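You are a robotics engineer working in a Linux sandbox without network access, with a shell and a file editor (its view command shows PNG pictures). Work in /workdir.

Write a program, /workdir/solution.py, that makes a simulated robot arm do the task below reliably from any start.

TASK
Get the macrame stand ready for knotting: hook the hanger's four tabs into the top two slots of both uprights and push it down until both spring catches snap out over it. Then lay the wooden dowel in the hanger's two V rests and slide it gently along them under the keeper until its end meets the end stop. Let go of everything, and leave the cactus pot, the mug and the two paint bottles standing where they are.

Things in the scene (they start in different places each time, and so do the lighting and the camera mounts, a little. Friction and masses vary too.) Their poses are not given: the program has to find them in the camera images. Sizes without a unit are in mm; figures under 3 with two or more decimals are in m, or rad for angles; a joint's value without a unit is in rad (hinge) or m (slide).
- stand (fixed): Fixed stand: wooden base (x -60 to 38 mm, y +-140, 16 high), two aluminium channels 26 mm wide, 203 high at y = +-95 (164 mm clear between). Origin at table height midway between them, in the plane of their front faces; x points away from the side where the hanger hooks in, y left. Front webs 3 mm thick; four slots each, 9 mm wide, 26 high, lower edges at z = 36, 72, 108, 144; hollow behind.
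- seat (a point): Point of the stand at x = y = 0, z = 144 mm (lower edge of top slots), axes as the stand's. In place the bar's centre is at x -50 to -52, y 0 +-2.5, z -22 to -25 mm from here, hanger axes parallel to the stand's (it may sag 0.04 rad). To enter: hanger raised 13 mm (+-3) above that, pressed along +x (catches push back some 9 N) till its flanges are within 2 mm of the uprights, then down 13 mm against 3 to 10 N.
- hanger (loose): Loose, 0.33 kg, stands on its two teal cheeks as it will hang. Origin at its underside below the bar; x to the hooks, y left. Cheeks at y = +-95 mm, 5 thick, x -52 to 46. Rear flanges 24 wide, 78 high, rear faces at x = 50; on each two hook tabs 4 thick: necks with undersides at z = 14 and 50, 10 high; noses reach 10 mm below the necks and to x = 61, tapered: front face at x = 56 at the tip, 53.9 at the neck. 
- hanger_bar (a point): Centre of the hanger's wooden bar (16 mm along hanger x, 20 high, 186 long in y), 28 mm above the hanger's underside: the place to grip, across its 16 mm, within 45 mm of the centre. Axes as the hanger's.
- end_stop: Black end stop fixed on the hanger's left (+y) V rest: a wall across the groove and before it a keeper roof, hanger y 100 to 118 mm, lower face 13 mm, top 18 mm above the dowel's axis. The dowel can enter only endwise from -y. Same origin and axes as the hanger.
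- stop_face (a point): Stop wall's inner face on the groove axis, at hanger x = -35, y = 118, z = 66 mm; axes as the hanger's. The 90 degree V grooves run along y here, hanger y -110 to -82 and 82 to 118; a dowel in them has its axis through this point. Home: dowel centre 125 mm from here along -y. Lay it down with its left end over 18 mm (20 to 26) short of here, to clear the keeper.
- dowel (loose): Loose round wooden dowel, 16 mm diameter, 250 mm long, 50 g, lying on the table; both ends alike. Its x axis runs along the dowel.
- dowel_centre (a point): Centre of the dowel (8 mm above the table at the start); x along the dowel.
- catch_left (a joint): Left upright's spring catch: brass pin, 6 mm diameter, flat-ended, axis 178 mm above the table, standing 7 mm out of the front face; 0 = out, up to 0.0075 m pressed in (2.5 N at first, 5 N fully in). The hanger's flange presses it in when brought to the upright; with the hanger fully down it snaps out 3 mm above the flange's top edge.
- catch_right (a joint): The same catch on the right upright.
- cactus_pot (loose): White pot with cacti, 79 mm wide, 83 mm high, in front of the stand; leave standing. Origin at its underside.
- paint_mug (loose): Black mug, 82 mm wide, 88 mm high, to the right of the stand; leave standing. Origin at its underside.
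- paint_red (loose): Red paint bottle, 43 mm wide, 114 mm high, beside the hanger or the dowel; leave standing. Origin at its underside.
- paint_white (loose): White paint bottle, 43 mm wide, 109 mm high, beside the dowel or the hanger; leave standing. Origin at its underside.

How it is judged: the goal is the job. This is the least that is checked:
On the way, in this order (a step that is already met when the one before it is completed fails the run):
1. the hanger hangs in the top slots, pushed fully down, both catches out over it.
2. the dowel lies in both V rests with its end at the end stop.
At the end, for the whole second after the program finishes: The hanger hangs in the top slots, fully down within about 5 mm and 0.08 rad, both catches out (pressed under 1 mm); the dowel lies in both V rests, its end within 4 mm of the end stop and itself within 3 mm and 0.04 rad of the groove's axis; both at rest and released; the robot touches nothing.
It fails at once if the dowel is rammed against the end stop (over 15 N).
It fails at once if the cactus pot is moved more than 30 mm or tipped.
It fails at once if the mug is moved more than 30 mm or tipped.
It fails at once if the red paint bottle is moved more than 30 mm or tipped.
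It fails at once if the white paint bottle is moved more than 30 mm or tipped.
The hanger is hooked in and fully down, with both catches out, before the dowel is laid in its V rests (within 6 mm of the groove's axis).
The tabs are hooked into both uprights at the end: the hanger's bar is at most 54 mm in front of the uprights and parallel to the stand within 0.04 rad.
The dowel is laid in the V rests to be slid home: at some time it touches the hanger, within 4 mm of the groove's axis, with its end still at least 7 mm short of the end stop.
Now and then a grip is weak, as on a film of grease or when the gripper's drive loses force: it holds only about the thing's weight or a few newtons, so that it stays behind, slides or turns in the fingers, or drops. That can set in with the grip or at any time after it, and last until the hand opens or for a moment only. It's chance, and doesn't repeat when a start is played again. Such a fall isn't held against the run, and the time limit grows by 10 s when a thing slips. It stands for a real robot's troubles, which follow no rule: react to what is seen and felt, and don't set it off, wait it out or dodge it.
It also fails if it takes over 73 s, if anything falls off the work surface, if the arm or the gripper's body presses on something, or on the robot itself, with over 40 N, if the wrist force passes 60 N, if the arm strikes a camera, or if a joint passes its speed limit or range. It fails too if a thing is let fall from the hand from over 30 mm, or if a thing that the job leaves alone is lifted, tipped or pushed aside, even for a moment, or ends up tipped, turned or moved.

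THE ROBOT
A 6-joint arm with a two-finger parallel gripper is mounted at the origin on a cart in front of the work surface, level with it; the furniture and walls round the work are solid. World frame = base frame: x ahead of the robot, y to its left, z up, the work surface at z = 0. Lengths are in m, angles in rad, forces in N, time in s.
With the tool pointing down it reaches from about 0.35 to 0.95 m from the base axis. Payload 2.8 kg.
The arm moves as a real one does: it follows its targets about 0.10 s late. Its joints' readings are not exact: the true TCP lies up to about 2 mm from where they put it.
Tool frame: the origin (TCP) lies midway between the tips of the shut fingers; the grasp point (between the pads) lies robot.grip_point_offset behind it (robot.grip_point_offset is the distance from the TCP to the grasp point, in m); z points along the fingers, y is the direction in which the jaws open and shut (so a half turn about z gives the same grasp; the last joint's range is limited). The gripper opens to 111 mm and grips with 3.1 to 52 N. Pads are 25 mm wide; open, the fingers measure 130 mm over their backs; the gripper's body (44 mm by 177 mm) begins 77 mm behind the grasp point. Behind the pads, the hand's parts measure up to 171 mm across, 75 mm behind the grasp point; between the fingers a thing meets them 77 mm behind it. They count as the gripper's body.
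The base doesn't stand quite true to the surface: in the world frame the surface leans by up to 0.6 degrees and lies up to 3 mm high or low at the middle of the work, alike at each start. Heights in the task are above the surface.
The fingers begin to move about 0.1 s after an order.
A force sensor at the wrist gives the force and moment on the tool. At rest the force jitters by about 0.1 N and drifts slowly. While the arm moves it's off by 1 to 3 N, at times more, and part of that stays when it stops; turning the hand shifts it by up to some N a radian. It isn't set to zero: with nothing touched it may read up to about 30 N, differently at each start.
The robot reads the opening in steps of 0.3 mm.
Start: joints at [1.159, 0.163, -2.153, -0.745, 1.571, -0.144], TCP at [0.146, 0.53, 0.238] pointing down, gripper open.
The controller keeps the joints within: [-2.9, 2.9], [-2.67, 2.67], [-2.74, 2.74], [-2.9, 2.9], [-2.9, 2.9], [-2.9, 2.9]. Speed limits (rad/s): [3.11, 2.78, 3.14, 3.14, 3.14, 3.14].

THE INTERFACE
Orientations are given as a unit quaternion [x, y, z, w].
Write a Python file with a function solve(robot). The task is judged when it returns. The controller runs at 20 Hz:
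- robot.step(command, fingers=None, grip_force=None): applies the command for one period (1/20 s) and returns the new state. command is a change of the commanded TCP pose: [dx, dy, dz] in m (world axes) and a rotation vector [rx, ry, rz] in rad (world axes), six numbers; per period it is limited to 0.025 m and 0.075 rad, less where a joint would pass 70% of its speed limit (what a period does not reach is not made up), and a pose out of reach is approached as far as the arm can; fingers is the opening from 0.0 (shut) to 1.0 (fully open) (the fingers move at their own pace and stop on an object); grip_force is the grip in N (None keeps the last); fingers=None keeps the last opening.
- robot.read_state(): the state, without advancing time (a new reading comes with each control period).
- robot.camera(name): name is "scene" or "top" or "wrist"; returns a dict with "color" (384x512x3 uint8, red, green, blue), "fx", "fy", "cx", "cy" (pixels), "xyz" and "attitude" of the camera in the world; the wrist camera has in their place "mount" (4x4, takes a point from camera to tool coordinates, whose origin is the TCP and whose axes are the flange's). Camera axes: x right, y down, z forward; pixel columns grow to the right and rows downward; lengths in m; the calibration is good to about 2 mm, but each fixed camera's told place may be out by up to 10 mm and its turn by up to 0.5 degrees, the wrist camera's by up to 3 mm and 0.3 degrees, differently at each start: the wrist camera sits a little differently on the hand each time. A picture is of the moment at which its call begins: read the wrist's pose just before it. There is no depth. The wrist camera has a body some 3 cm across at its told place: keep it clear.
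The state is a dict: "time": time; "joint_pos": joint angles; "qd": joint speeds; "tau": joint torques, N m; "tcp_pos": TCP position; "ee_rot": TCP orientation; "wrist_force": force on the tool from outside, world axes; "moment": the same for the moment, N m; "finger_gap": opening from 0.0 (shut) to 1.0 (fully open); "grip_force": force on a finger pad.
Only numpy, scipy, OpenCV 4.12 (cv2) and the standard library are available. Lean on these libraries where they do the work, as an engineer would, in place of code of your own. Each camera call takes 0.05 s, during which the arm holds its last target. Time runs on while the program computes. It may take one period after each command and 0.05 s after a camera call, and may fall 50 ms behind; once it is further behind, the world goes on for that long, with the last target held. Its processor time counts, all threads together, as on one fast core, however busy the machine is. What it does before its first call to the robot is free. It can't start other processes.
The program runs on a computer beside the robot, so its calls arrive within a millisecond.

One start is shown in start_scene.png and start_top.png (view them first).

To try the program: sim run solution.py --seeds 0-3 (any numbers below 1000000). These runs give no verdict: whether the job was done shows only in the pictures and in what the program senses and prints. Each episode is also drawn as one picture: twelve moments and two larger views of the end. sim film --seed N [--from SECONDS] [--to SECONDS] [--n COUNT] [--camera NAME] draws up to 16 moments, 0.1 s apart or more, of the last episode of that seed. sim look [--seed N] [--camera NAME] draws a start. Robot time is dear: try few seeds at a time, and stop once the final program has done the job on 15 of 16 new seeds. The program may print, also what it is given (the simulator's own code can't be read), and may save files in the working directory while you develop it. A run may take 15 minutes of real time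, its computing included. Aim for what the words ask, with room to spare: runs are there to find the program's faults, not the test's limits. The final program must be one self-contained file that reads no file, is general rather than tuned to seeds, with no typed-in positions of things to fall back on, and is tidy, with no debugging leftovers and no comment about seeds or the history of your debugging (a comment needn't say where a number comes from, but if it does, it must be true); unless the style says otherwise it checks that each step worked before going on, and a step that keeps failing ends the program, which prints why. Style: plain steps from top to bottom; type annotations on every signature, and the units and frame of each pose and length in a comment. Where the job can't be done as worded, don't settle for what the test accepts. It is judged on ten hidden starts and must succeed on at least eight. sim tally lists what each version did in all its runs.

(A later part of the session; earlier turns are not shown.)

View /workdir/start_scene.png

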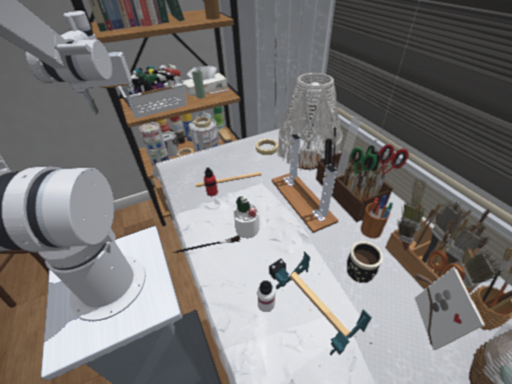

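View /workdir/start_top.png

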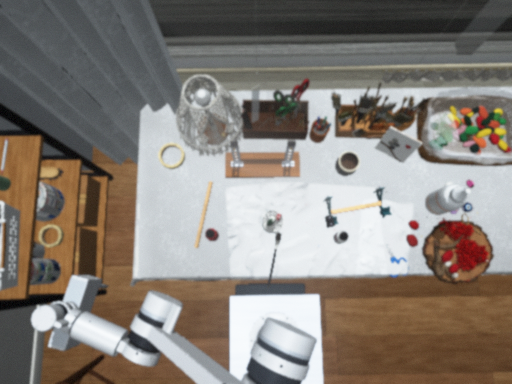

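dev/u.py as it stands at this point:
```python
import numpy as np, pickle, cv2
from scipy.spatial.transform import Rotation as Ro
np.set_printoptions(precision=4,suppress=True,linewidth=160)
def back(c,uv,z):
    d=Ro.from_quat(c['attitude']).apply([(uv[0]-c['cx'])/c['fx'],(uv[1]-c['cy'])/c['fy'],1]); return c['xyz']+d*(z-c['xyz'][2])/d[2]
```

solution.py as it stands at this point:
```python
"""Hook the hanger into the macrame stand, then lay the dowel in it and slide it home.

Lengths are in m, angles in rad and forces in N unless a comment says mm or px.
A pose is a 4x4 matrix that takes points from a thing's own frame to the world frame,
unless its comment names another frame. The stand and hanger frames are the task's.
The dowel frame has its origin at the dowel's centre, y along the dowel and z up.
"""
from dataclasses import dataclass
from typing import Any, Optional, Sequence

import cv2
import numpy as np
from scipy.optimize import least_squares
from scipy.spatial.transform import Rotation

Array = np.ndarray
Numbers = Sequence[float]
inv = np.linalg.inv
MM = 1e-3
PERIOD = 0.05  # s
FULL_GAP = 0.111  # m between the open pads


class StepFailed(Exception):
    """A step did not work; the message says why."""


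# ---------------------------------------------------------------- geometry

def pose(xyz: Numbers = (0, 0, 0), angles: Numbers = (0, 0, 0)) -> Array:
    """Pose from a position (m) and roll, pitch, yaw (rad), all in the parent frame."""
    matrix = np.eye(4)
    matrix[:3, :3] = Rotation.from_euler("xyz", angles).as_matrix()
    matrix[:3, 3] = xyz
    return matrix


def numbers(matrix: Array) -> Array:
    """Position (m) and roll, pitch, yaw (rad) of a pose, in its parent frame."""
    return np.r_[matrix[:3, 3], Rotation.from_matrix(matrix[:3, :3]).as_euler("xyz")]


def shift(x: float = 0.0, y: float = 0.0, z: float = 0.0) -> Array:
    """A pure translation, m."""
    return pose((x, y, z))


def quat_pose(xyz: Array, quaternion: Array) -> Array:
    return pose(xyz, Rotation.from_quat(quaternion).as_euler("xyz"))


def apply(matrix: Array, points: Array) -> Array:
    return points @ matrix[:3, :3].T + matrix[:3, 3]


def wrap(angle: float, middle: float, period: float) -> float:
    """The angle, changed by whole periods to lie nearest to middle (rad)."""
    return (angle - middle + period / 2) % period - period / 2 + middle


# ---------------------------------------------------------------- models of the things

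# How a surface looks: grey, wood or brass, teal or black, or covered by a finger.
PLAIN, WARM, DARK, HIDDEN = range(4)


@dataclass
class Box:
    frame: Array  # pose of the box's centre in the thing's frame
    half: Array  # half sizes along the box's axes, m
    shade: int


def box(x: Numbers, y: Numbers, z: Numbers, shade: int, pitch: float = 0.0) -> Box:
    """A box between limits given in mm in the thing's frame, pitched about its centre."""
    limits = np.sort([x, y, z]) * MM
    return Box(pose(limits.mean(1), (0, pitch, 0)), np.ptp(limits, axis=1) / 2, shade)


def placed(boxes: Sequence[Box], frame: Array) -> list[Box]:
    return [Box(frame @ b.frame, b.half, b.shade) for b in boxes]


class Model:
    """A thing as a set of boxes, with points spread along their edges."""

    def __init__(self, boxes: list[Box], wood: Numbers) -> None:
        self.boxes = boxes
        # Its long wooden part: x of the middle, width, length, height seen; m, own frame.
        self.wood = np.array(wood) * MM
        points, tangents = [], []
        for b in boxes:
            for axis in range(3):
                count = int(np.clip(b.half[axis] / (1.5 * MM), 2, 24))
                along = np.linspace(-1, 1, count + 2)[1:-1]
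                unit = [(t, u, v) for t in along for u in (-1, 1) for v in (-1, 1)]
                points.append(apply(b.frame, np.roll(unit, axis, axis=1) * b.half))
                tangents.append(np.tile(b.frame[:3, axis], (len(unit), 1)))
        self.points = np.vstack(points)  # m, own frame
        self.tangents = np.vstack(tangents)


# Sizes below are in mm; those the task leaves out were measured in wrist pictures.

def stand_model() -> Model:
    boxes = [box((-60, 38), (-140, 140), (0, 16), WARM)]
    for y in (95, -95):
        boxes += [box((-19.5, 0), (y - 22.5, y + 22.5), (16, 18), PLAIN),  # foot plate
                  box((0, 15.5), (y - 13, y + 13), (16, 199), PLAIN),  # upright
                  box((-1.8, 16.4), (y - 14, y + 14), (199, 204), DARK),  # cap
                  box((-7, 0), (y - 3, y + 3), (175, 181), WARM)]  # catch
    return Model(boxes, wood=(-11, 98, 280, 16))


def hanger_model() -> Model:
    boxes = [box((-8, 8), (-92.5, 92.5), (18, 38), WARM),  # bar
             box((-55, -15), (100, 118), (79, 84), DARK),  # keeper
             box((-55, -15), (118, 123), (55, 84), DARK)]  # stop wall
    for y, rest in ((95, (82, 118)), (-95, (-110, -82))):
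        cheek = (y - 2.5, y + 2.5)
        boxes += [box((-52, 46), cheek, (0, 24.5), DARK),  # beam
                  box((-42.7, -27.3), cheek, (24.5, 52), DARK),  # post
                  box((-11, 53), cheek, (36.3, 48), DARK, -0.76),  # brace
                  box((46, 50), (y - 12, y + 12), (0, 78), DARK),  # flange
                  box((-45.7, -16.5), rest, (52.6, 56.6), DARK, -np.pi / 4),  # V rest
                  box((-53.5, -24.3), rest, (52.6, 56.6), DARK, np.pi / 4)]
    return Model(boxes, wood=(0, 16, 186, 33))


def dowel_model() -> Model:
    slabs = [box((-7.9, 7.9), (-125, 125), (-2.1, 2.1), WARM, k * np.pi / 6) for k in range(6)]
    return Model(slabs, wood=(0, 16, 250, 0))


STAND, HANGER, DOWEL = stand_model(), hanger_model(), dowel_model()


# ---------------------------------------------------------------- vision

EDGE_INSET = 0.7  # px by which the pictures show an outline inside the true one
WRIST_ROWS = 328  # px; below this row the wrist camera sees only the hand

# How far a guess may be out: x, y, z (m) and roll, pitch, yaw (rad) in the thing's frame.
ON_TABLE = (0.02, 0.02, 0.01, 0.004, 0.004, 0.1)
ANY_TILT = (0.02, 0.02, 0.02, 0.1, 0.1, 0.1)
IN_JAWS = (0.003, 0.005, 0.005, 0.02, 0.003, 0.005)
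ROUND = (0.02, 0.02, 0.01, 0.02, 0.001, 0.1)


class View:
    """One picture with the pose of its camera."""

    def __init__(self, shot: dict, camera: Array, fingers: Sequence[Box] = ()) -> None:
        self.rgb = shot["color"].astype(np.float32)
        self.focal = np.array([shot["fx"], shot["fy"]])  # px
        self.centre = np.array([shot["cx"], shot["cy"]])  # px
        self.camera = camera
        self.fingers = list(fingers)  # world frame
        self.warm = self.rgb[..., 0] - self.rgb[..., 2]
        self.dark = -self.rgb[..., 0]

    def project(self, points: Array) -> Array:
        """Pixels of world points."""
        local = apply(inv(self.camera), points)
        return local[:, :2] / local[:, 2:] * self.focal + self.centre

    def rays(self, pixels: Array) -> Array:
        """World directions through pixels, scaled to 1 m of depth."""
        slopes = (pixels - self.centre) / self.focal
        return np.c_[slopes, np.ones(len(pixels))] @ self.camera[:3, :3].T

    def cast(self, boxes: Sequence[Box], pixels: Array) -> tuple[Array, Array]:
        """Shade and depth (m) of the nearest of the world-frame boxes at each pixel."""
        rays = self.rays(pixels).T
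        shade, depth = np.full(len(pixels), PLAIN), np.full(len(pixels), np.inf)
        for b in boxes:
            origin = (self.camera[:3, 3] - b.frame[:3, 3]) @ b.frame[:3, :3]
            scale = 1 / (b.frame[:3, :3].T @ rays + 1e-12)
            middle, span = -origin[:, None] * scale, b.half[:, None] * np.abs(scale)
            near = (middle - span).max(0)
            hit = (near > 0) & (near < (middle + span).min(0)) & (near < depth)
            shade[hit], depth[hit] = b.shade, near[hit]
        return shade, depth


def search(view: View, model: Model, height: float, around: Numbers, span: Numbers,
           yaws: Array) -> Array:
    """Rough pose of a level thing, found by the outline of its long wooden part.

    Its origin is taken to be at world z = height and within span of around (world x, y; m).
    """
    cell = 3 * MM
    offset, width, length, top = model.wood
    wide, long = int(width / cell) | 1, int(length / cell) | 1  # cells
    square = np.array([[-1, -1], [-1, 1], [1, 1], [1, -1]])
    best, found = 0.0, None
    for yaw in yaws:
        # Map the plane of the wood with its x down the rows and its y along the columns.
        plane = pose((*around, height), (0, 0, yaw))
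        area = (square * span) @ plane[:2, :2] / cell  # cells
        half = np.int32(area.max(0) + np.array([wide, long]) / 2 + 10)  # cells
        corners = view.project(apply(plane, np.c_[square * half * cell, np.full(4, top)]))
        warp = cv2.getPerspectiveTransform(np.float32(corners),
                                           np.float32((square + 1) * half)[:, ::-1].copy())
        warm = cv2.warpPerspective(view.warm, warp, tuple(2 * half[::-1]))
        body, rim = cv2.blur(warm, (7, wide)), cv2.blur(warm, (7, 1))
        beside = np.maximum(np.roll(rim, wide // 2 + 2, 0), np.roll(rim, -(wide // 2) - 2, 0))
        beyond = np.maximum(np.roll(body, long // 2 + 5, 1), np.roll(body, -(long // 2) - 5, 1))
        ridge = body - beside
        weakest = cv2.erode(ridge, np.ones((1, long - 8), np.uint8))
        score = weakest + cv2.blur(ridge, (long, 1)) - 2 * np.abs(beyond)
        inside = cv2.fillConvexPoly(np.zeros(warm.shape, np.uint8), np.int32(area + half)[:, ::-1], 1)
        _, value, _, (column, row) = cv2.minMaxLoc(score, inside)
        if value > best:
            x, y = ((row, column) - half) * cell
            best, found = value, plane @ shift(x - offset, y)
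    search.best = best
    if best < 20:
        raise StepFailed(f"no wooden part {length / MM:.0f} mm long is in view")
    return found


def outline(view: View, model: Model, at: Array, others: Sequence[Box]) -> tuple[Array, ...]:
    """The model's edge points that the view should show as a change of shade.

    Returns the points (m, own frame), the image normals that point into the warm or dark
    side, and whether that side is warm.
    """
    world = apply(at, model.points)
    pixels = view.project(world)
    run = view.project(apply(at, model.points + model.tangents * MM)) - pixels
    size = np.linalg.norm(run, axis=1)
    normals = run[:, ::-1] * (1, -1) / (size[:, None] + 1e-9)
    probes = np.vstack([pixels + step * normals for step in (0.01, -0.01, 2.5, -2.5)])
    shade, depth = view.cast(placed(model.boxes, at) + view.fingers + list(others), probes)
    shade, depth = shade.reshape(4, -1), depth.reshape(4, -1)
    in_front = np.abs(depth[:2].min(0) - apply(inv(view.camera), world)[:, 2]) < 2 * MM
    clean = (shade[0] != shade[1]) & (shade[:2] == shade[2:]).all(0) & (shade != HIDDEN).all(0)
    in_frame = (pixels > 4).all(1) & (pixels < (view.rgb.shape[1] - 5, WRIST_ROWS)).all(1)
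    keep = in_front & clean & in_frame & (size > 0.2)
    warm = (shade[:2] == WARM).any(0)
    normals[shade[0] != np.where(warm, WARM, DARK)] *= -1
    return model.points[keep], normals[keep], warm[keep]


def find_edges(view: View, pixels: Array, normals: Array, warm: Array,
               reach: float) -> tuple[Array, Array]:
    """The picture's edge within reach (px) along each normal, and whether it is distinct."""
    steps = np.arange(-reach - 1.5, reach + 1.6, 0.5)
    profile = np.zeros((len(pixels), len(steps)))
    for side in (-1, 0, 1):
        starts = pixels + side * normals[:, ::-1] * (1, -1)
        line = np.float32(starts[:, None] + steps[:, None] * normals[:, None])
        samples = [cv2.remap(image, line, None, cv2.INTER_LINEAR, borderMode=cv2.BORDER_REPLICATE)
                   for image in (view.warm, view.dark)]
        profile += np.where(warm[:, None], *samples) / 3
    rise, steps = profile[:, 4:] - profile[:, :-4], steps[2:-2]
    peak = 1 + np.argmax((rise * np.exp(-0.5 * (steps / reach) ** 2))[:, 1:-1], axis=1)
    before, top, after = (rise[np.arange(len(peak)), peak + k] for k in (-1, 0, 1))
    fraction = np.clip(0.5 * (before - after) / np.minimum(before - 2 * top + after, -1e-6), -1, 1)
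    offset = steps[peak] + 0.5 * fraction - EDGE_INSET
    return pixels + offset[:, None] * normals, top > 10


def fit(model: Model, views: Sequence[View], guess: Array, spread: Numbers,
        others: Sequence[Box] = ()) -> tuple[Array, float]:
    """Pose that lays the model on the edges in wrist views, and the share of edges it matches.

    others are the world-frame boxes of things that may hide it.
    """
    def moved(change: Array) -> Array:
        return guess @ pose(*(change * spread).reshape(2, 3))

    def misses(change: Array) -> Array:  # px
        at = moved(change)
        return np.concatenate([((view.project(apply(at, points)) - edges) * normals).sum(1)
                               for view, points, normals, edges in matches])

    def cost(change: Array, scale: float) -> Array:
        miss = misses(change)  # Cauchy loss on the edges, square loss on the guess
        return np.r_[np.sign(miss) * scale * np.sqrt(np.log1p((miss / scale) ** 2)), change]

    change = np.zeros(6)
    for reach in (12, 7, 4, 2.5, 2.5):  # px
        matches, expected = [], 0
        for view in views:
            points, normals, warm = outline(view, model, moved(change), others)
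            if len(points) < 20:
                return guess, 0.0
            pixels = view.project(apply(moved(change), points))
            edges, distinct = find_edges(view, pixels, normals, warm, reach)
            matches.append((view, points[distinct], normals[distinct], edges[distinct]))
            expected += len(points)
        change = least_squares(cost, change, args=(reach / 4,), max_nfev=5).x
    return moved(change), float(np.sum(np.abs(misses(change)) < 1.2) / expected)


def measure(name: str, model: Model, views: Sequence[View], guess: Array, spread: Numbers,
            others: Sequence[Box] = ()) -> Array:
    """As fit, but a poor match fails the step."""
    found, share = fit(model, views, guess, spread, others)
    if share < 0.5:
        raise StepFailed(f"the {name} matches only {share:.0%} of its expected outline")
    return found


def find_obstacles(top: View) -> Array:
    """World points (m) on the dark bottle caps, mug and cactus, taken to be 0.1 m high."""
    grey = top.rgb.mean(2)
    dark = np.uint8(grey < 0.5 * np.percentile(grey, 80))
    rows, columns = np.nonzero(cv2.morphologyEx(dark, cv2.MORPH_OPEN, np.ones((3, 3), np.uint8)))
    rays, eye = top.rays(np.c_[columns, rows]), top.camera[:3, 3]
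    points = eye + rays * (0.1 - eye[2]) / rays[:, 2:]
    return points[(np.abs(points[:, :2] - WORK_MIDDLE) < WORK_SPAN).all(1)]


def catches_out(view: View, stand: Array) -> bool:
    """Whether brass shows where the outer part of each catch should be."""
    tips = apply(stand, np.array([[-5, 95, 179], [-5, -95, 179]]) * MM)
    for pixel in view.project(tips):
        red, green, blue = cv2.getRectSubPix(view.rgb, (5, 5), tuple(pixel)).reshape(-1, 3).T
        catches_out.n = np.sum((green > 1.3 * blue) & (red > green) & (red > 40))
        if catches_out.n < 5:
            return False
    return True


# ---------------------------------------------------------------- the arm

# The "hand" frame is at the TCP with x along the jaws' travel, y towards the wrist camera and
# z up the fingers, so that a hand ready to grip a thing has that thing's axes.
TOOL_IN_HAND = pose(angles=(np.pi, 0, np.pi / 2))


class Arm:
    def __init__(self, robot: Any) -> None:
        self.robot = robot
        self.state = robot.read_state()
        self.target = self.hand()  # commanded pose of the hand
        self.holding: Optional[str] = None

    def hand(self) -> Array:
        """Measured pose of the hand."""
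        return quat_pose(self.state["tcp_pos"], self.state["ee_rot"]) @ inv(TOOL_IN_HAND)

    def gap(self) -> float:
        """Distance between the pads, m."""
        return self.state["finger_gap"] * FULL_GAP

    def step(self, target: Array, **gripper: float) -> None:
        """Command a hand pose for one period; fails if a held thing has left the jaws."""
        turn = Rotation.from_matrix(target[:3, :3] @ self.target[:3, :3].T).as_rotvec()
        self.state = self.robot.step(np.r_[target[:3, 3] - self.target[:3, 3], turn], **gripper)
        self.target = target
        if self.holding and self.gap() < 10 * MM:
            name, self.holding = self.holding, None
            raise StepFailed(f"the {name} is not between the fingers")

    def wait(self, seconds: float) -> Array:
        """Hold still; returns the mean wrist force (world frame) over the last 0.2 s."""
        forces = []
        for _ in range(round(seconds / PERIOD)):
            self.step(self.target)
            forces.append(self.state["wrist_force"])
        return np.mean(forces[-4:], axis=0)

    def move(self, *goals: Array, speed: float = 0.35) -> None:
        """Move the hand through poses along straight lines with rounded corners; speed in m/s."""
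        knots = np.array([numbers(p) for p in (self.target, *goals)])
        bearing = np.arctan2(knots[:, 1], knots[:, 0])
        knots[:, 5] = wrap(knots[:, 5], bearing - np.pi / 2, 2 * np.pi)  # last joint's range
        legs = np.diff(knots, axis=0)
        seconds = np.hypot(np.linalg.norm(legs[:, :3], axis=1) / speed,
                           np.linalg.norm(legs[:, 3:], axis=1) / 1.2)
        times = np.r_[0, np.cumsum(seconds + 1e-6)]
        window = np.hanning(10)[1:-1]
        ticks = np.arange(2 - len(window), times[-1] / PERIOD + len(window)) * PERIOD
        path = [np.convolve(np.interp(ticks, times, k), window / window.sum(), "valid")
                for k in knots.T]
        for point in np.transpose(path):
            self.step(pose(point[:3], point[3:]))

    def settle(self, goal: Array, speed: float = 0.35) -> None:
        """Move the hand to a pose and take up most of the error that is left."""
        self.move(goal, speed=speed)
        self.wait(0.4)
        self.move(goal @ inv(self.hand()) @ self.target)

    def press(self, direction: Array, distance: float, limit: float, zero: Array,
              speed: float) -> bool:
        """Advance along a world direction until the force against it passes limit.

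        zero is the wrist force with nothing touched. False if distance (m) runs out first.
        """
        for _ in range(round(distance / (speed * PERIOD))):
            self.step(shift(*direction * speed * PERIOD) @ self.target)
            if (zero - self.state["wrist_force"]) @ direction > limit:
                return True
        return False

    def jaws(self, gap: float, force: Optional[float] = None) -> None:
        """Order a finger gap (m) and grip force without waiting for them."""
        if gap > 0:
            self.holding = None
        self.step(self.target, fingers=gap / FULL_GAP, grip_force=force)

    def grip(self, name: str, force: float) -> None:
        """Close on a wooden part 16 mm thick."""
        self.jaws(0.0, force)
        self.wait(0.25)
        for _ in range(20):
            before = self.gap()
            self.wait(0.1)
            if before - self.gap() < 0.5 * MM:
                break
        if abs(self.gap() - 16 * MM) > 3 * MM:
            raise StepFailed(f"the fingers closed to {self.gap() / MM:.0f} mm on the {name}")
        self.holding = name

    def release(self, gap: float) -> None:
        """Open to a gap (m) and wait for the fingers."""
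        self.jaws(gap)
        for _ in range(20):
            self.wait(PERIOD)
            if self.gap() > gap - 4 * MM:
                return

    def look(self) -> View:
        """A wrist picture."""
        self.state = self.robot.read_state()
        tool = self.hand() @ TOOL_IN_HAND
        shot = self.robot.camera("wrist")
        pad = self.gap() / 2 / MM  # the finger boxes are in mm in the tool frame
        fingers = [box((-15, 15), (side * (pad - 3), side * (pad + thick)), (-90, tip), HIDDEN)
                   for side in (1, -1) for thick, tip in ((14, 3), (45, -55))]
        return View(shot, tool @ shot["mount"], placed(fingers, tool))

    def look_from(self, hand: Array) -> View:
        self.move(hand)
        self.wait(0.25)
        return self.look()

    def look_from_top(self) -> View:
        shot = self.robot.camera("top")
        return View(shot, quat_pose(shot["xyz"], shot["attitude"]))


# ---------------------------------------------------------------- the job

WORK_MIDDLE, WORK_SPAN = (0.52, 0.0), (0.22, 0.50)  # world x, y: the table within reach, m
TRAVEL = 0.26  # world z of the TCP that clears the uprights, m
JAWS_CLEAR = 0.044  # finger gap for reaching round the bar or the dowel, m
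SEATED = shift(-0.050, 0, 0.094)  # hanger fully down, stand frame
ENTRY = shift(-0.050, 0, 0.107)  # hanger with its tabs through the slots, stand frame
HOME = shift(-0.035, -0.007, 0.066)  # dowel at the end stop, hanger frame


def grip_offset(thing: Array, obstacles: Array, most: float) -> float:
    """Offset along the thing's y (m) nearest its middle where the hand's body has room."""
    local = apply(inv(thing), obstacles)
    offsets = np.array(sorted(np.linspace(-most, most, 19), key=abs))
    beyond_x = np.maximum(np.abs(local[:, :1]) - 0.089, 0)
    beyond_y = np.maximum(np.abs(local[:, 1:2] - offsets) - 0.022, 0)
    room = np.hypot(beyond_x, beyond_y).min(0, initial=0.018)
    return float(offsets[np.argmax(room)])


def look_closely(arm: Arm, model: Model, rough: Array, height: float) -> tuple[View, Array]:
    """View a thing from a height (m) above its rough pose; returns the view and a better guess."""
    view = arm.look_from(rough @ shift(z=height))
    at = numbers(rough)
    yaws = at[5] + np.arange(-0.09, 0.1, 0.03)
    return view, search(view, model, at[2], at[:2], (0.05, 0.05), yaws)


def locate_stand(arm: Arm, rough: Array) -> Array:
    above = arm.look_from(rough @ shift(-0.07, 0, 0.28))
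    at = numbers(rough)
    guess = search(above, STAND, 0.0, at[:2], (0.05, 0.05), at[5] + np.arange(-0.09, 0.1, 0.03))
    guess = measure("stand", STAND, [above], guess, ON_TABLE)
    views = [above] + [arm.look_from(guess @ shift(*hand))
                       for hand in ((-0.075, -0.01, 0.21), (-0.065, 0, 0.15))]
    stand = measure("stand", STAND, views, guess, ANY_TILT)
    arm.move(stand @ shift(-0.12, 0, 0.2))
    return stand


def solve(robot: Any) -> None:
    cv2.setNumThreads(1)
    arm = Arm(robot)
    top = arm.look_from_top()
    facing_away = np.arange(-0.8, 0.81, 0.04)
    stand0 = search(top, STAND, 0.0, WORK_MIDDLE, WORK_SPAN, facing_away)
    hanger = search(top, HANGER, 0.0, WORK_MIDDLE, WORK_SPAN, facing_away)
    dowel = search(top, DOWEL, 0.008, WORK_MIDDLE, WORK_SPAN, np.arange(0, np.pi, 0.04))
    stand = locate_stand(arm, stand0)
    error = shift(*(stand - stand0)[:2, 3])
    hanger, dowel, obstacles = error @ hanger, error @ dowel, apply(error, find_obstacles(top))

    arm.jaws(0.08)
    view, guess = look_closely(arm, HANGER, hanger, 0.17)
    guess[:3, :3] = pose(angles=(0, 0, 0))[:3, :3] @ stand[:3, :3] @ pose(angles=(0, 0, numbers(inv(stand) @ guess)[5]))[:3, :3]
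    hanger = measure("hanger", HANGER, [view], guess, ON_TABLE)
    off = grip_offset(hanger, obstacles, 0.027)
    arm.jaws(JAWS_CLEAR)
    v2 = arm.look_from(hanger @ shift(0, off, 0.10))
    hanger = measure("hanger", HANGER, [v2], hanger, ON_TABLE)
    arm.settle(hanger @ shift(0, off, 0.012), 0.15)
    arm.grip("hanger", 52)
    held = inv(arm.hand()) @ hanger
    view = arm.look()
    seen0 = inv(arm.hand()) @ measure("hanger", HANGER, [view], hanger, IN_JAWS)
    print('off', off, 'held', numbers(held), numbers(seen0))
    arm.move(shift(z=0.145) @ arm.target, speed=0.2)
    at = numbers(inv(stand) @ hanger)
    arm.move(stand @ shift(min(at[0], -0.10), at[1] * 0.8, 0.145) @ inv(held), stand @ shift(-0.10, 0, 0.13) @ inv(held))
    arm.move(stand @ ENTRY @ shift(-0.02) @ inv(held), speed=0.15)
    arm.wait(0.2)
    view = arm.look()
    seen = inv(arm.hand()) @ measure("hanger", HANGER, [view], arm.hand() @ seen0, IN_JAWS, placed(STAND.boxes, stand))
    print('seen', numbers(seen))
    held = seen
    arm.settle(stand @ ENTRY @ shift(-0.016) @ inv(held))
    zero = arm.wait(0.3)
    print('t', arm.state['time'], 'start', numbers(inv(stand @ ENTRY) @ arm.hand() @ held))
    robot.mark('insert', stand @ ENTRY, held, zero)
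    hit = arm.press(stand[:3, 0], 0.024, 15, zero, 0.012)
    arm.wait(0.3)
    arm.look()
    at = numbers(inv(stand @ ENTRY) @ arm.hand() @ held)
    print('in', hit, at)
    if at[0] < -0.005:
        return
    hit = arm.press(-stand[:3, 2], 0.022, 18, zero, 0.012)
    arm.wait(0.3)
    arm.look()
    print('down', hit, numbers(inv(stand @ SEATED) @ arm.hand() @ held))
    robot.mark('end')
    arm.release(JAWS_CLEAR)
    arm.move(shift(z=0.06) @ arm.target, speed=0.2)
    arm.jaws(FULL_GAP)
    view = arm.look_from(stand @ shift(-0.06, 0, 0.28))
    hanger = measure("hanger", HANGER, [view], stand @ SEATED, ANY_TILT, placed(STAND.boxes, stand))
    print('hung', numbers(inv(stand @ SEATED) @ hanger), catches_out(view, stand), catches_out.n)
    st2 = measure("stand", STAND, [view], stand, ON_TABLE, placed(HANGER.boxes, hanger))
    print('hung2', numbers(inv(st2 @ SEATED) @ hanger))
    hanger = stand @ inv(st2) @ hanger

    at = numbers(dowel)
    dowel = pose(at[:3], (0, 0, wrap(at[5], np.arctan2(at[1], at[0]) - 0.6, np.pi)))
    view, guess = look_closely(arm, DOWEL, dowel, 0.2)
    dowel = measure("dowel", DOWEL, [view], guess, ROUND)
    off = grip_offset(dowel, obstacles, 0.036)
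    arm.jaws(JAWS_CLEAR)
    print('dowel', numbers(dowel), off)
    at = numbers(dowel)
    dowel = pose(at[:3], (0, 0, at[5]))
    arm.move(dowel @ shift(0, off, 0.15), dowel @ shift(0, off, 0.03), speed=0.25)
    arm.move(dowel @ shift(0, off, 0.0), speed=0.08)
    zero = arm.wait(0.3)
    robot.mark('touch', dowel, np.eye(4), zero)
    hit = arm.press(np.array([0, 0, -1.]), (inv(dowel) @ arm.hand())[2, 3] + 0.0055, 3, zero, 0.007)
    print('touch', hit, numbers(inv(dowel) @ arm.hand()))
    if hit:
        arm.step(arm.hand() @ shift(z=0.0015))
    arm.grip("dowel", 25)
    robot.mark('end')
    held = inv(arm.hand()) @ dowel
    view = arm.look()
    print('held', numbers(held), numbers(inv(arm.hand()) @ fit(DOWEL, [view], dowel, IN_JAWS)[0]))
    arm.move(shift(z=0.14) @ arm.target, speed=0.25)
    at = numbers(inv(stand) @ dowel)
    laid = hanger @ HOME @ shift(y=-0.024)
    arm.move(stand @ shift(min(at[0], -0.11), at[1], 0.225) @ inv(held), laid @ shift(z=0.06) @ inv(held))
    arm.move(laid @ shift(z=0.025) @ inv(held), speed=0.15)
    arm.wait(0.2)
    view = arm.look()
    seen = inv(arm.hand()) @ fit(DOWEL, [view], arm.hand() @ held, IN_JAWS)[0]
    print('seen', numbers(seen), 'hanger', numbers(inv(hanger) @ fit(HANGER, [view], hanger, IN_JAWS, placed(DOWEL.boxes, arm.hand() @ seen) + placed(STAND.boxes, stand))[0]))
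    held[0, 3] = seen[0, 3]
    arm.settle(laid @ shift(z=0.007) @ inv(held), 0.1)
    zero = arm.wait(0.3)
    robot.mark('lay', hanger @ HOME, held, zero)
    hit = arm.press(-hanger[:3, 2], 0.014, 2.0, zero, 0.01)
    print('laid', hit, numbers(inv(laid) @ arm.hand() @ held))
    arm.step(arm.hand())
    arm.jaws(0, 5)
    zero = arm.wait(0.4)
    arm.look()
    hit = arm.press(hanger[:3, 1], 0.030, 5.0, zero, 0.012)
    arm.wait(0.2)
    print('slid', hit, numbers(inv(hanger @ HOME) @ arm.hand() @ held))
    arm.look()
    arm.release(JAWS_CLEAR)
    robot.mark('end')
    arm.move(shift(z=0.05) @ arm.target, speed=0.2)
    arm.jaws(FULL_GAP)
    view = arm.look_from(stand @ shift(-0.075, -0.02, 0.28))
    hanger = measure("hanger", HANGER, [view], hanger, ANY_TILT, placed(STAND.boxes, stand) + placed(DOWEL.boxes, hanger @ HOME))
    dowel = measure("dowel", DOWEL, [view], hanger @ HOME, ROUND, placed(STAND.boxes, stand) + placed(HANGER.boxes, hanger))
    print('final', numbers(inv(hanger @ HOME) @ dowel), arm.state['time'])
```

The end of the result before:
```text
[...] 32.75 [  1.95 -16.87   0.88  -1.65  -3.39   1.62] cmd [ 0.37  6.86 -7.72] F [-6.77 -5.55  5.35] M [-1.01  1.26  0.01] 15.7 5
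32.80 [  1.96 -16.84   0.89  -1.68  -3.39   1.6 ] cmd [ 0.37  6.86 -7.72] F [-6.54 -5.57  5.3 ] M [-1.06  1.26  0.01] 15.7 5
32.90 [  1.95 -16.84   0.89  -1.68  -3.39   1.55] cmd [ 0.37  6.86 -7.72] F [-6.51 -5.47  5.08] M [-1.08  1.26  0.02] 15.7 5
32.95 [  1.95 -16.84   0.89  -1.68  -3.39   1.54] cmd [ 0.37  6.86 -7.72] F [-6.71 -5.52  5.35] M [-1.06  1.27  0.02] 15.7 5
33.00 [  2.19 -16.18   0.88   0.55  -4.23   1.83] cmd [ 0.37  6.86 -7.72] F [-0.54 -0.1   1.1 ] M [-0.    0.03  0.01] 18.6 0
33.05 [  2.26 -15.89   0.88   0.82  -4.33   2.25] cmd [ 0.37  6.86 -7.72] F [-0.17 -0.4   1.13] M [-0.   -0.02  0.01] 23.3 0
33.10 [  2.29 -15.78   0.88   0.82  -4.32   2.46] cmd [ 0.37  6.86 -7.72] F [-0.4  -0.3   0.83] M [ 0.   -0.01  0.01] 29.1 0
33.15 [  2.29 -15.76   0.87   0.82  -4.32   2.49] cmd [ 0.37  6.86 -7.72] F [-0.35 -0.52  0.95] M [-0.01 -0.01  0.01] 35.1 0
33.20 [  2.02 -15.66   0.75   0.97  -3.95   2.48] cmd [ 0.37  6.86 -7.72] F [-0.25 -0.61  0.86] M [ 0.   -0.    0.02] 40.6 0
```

```bash
cd /workdir/dev; cat > ov.py <<'E'
import sys,glob,os; sys.path.insert(0,'..')
from u import *; from solution import *
import solution as S
M=dict(stand=STAND,hanger=HANGER,dowel=DOWEL)
class Fake:
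    def __init__(s,st,c): s.st,s.c=st,c
    def read_state(s): return s.st
    def camera(s,n): return s.c
def view(sh): return Arm(Fake(*sh)).look()
def draw(v,items,f=3):
    im=cv2.resize((255*(v.rgb[...,::-1]/255)**.7).astype('uint8'),None,fx=f,fy=f,interpolation=cv2.INTER_CUBIC)
    for m,T in items:
        p,n,w=outline(v,m,T,[]); px=v.project(apply(T,p))+EDGE_INSET*n
        for q,c in zip(px,w): cv2.circle(im,tuple(((q+.5)*f*16-8).astype(int)),18,(255,0,0) if c else (0,0,255),-1,cv2.LINE_AA,4)
    return im
if __name__=='__main__':
    log,shots,marks,fits=pickle.load(open(sys.argv[1],'rb')); f=float(sys.argv[2]); ims=[]
    for i in map(int,sys.argv[3:]):
        v=view(shots[i]); ims.append(draw(v,[(M[n],T) for n,k,g,T,q in fits if k==i],f)[:int(340*f)])
    n=1 if f>2 else 2 if f>1 else 3
    while len(ims)%n: ims.append(ims[0]*0)
    cv2.imwrite('m.png',np.vstack([np.hstack(ims[i:i+n]) for i in range(0,len(ims),n)]))
E
python3 ov.py log_2451*.pkl 1.9 6 7 8 10 13 16
```

View /workdir/dev/m.png

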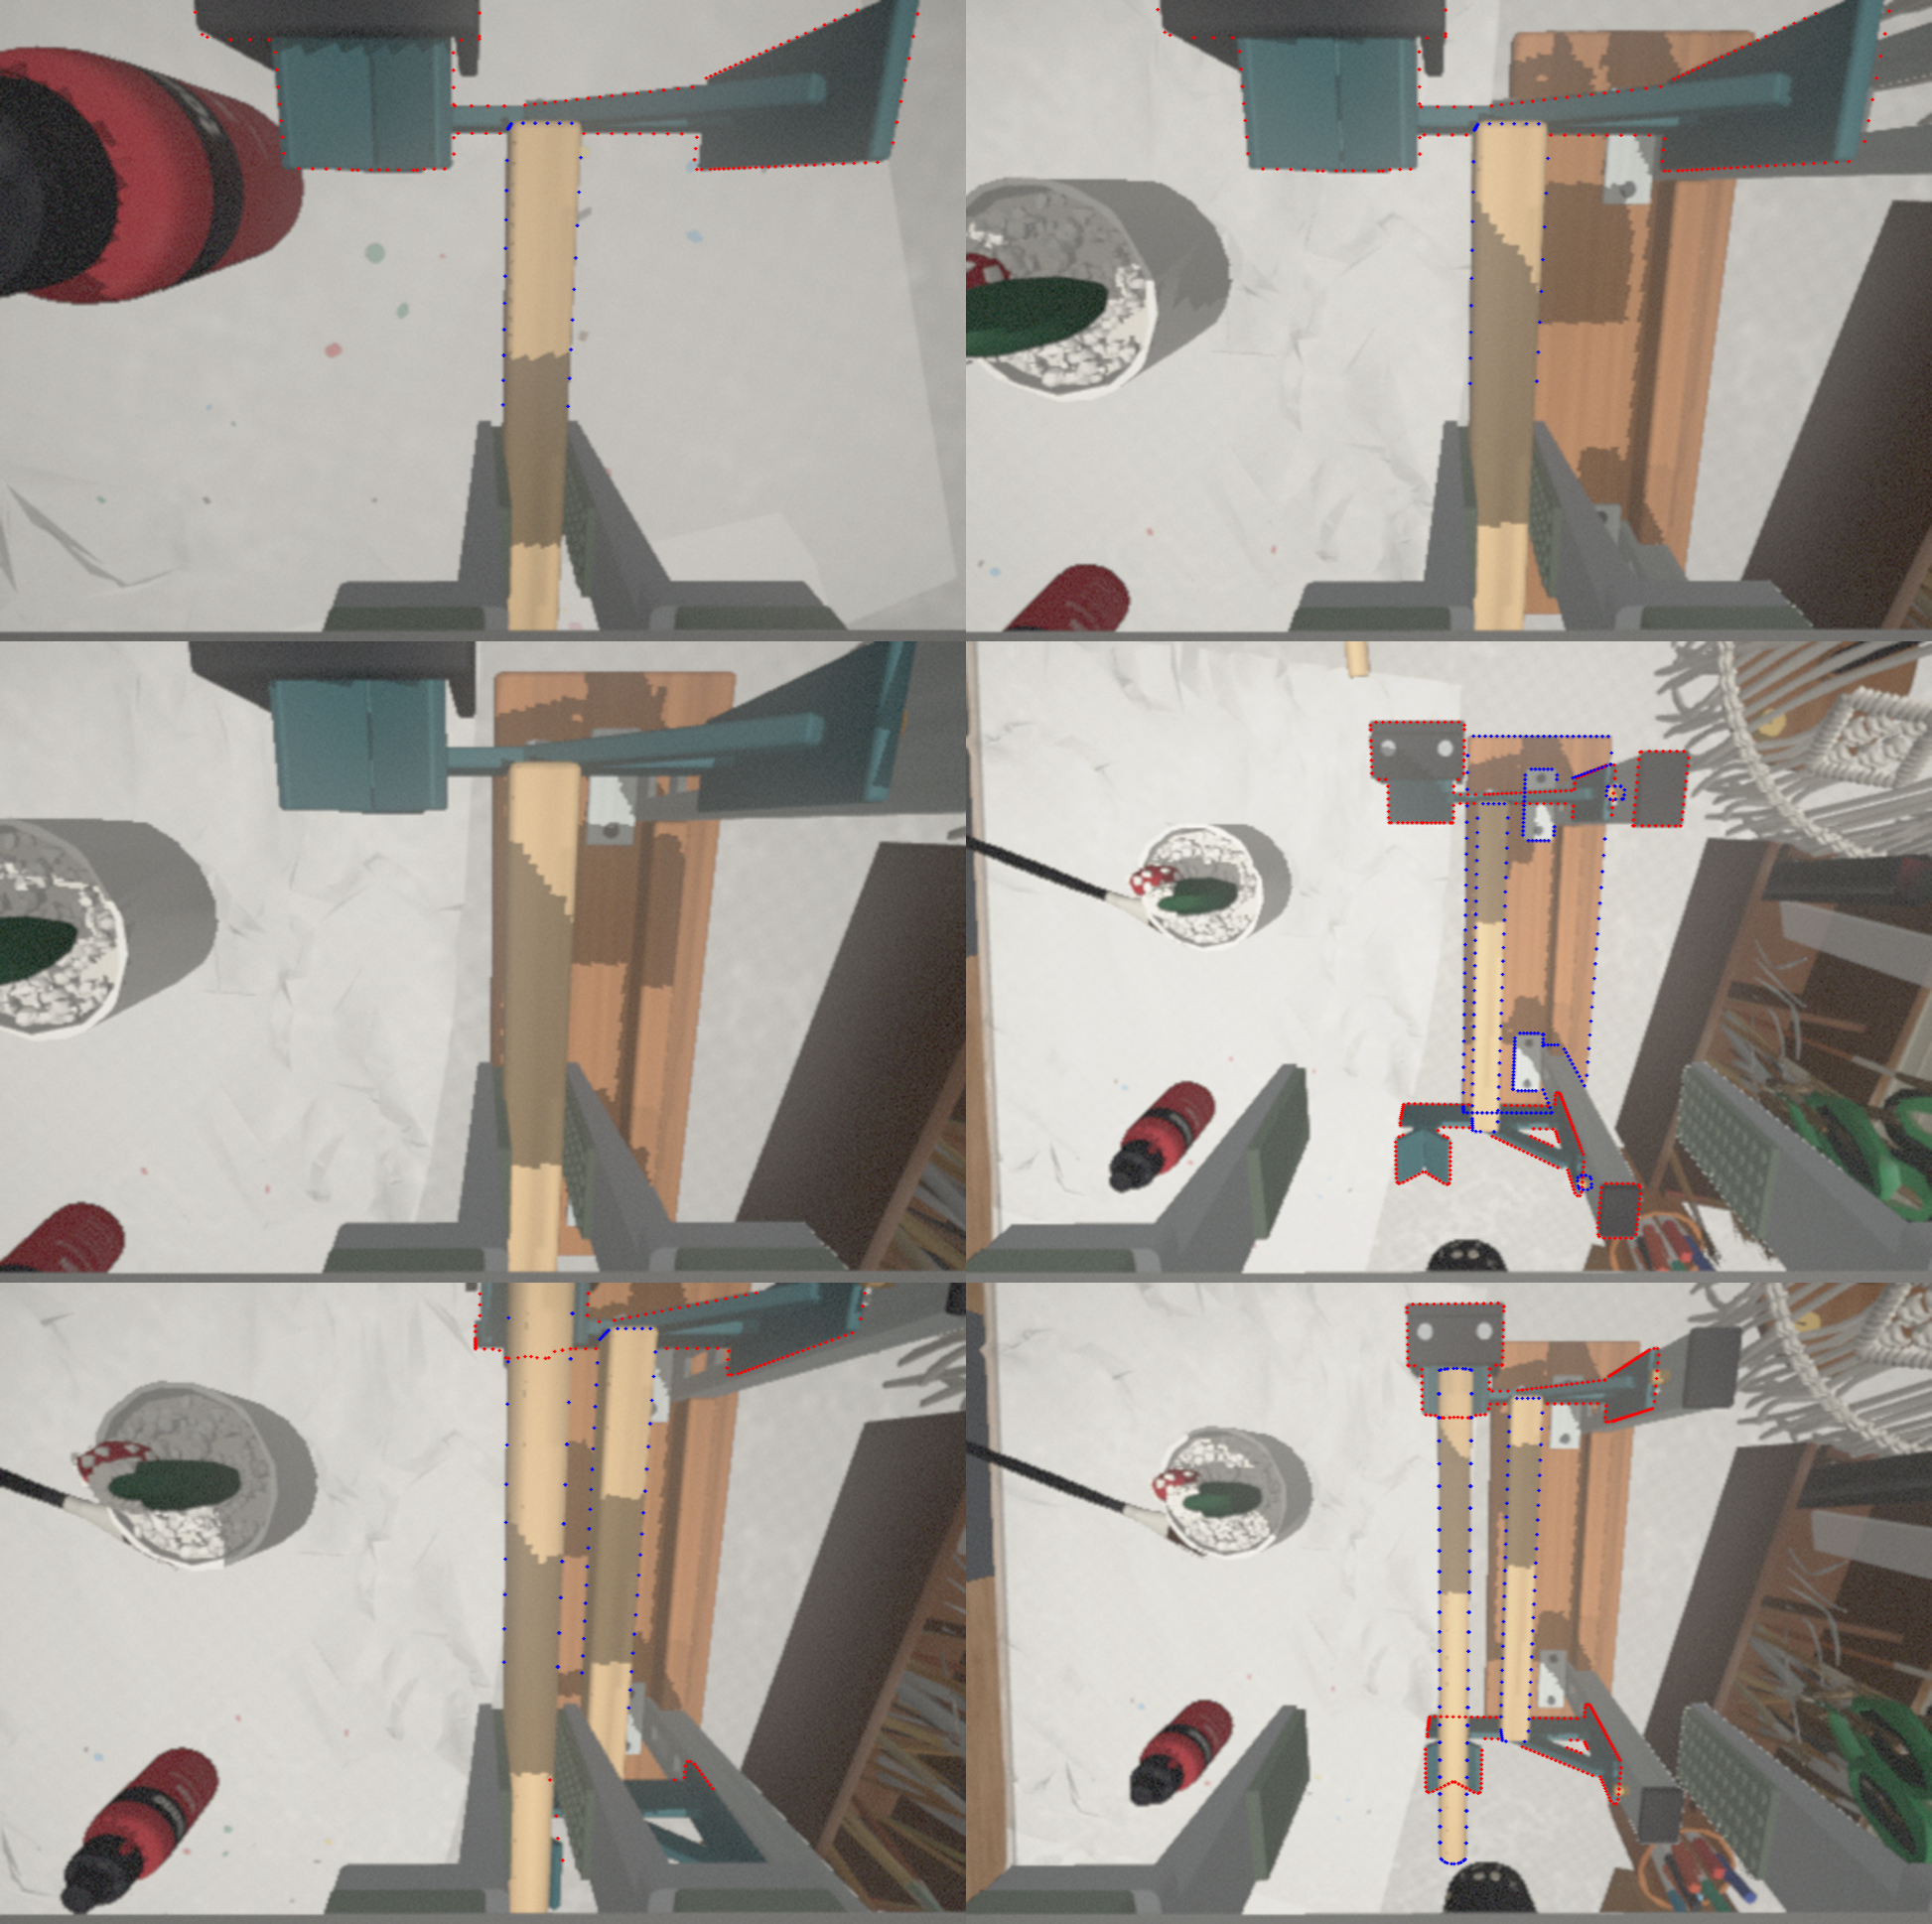

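```bash
cd /workdir; python3 - <<'E'
s=open('solution.py').read()
s=s.replace("self.dark = -self.rgb[..., 0]","self.dark = self.rgb[..., 1] - 2 * self.rgb[..., 0]")
s=s.replace("""             box((-55, -15), (118, 123), (55, 84), DARK)]  # stop wall""","""             box((-55, -51), (100, 118), (50, 79), DARK),  # its side walls
             box((-19, -15), (100, 118), (50, 79), DARK),
             box((-55, -15), (118, 123), (50, 84), DARK)]  # stop wall""")
open('solution.py','w').write(s)
E
cd dev; cat > t3.py <<'E'
from ov import *
log,shots,marks,fits=pickle.load(open(sys.argv[1],'rb'))
st=[T for n,k,g,T,q in fits if n=='stand'][1]
for n,k,g,T,q in fits:
    if n!='hanger' or k>7: continue
    v=view(shots[k]); o=placed(STAND.boxes,st) if k==7 else []
    T,q=fit(HANGER,[v],g,ON_TABLE if k<6 else IN_JAWS,o); h=Arm(Fake(*shots[k])).hand()
    print(k,q,numbers(T),numbers(inv(h)@T))
    if k in(5,6):
        p,nn,w=outline(v,HANGER,T,o); px=v.project(apply(T,p)); e,ok=find_edges(v,px,nn,w,2.5); r=((e-px)*nn).sum(1)
        key=np.round(np.c_[p*1e3/8]).astype(int)
        im=draw(v,[],4)
        for a,b,c in zip(px,nn,r): cv2.line(im,tuple((a*4+1.5).astype(int)),tuple((a*4+1.5+b*c*25).astype(int)),(0,0,255),1); cv2.circle(im,tuple((a*4+1.5).astype(int)),1,(255,0,0))
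        cv2.imwrite(f'r{k}.png',im[:700 if k==6 else 1350,350:2048])
cv2.imwrite('m.png',np.vstack([cv2.imread('r6.png'),cv2.imread('r5.png')]))
E
python3 t3.py log_2451*
```

View /workdir/dev/m.png

```text
4 0.9289617486338798 [ 0.4196 -0.2775  0.003   0.0014  0.0095 -0.433 ] [-0.0001 -0.0005 -0.1659 -0.0022  0.0054  0.007 ]
5 0.9388489208633094 [ 0.4197 -0.2777  0.0026  0.0028  0.0061 -0.4334] [-0.0013  0.0006 -0.1014 -0.0001 -0.0016  0.0024]
6 0.8214285714285714 [ 0.4172 -0.2763  0.0008  0.0069  0.0045 -0.4371] [-0.0033  0.0001 -0.0137  0.0028 -0.0012 -0.0039]
7 0.8481012658227848 [0.5588 0.0023 0.1053 0.0098 0.0115 0.167 ] [-0.0032 -0.0004 -0.0132 -0.0031 -0.0029 -0.0034]
```

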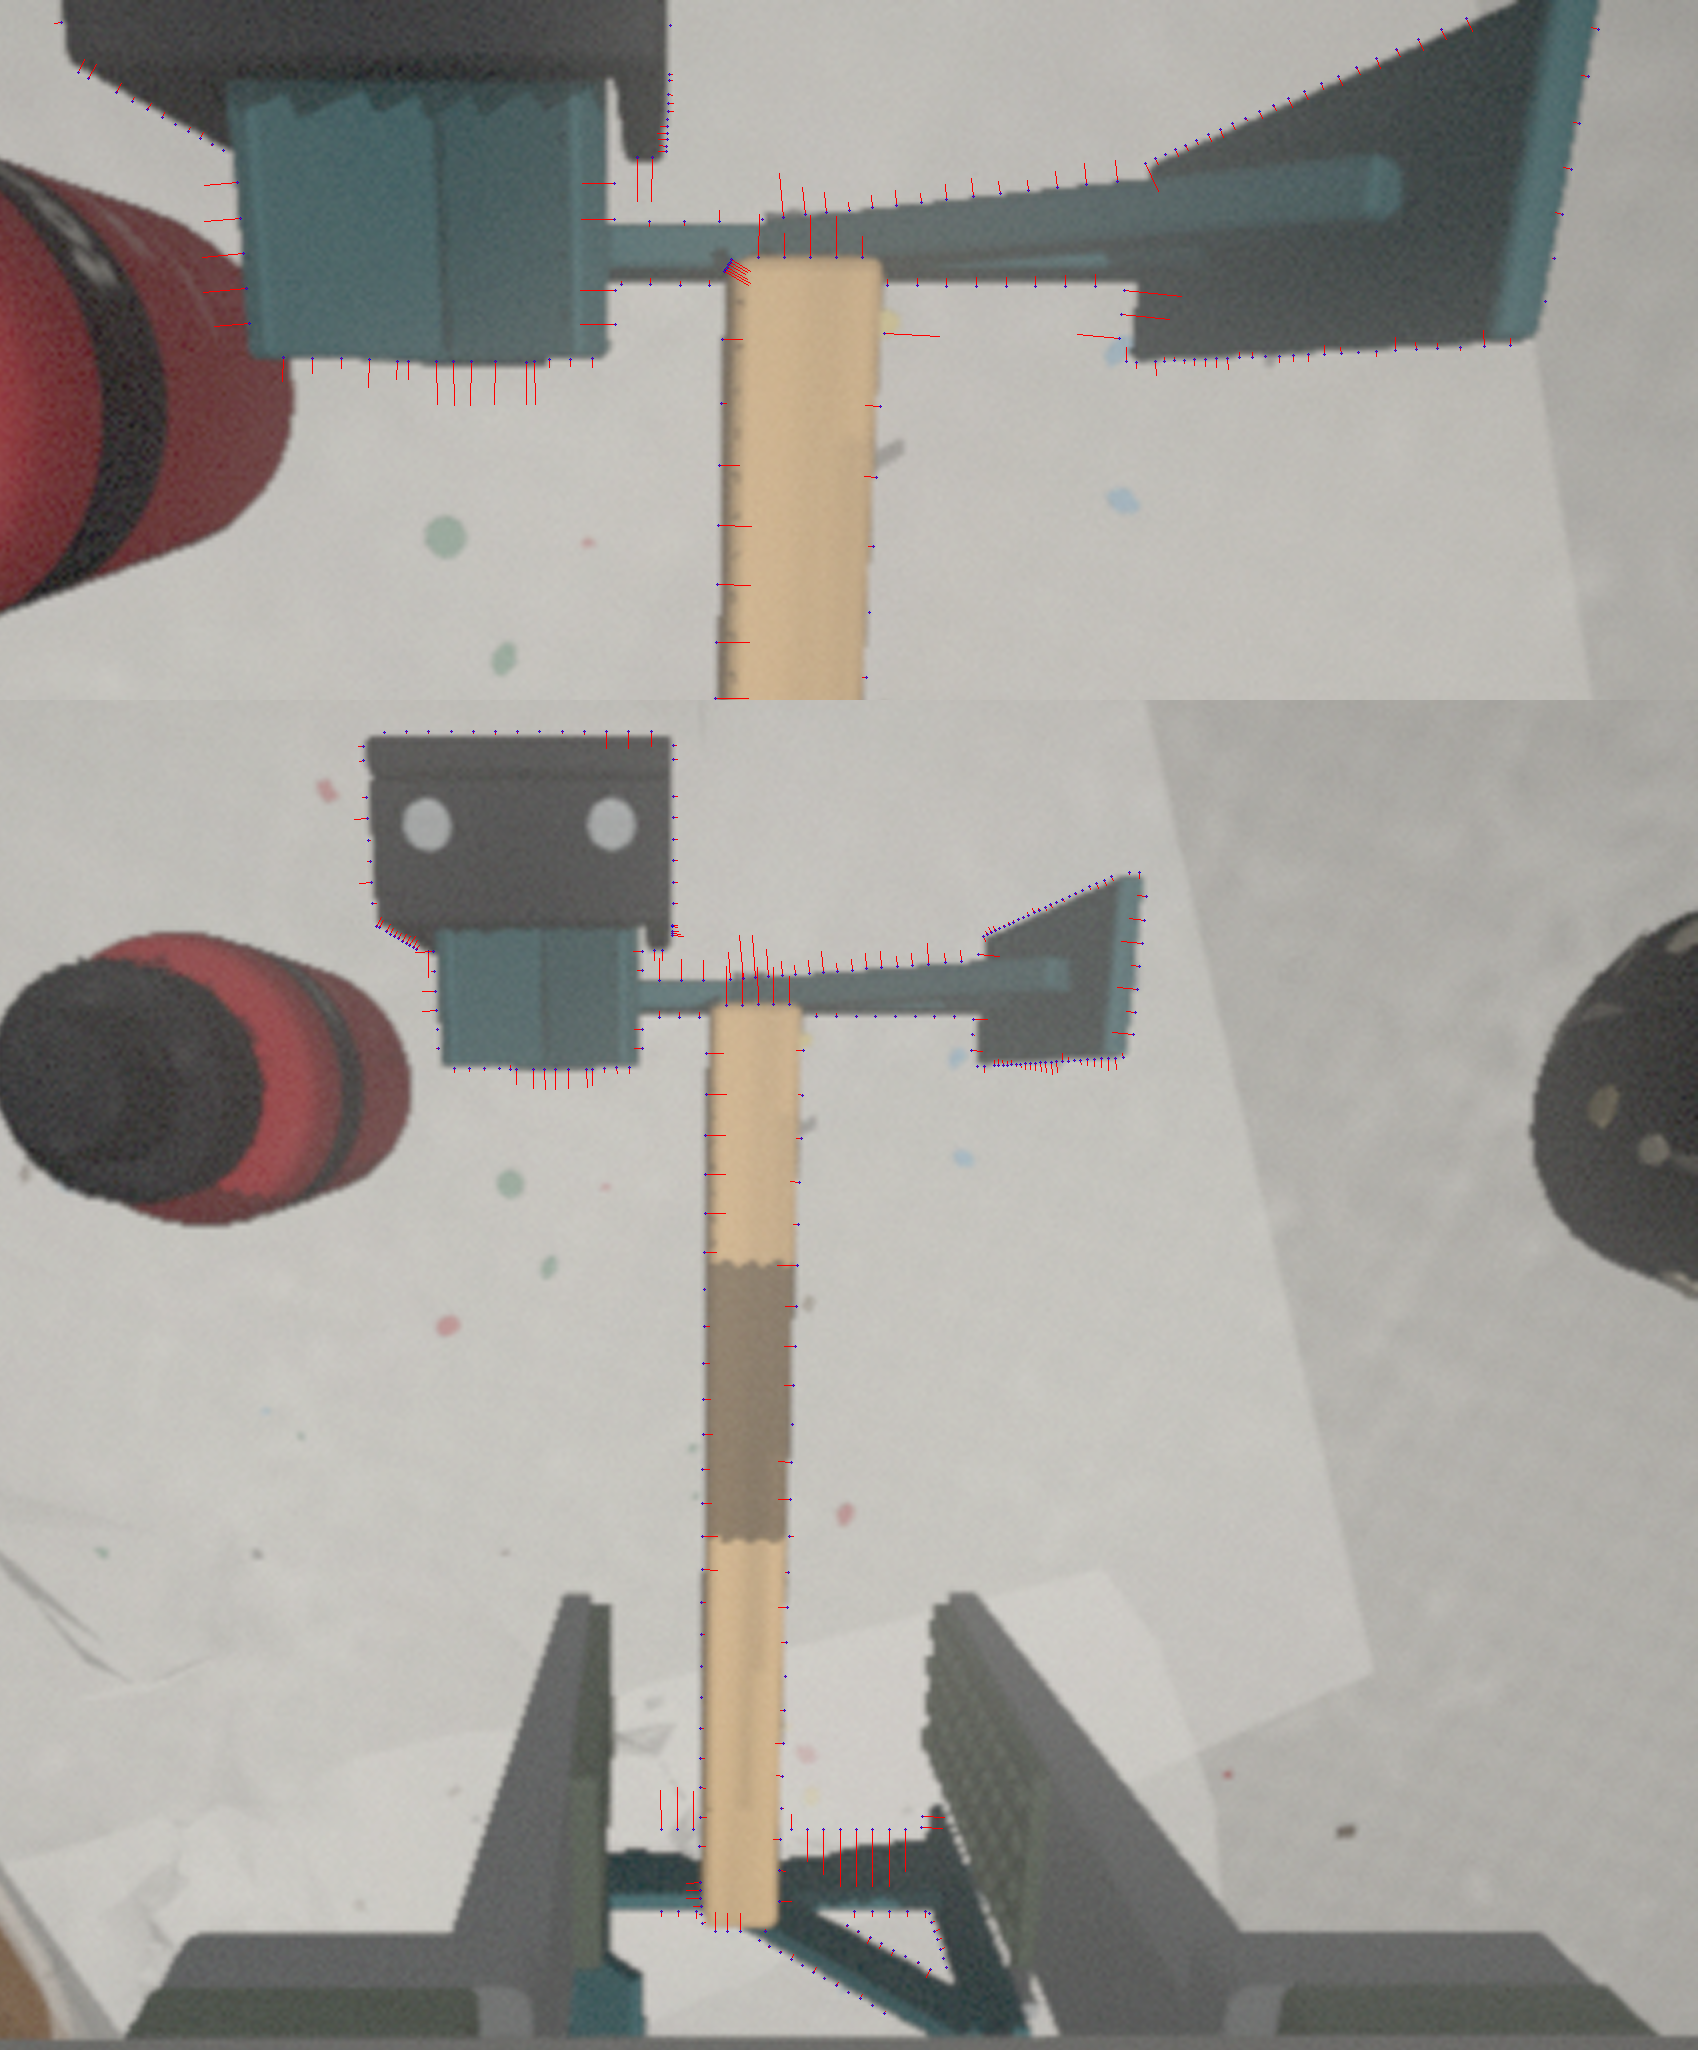

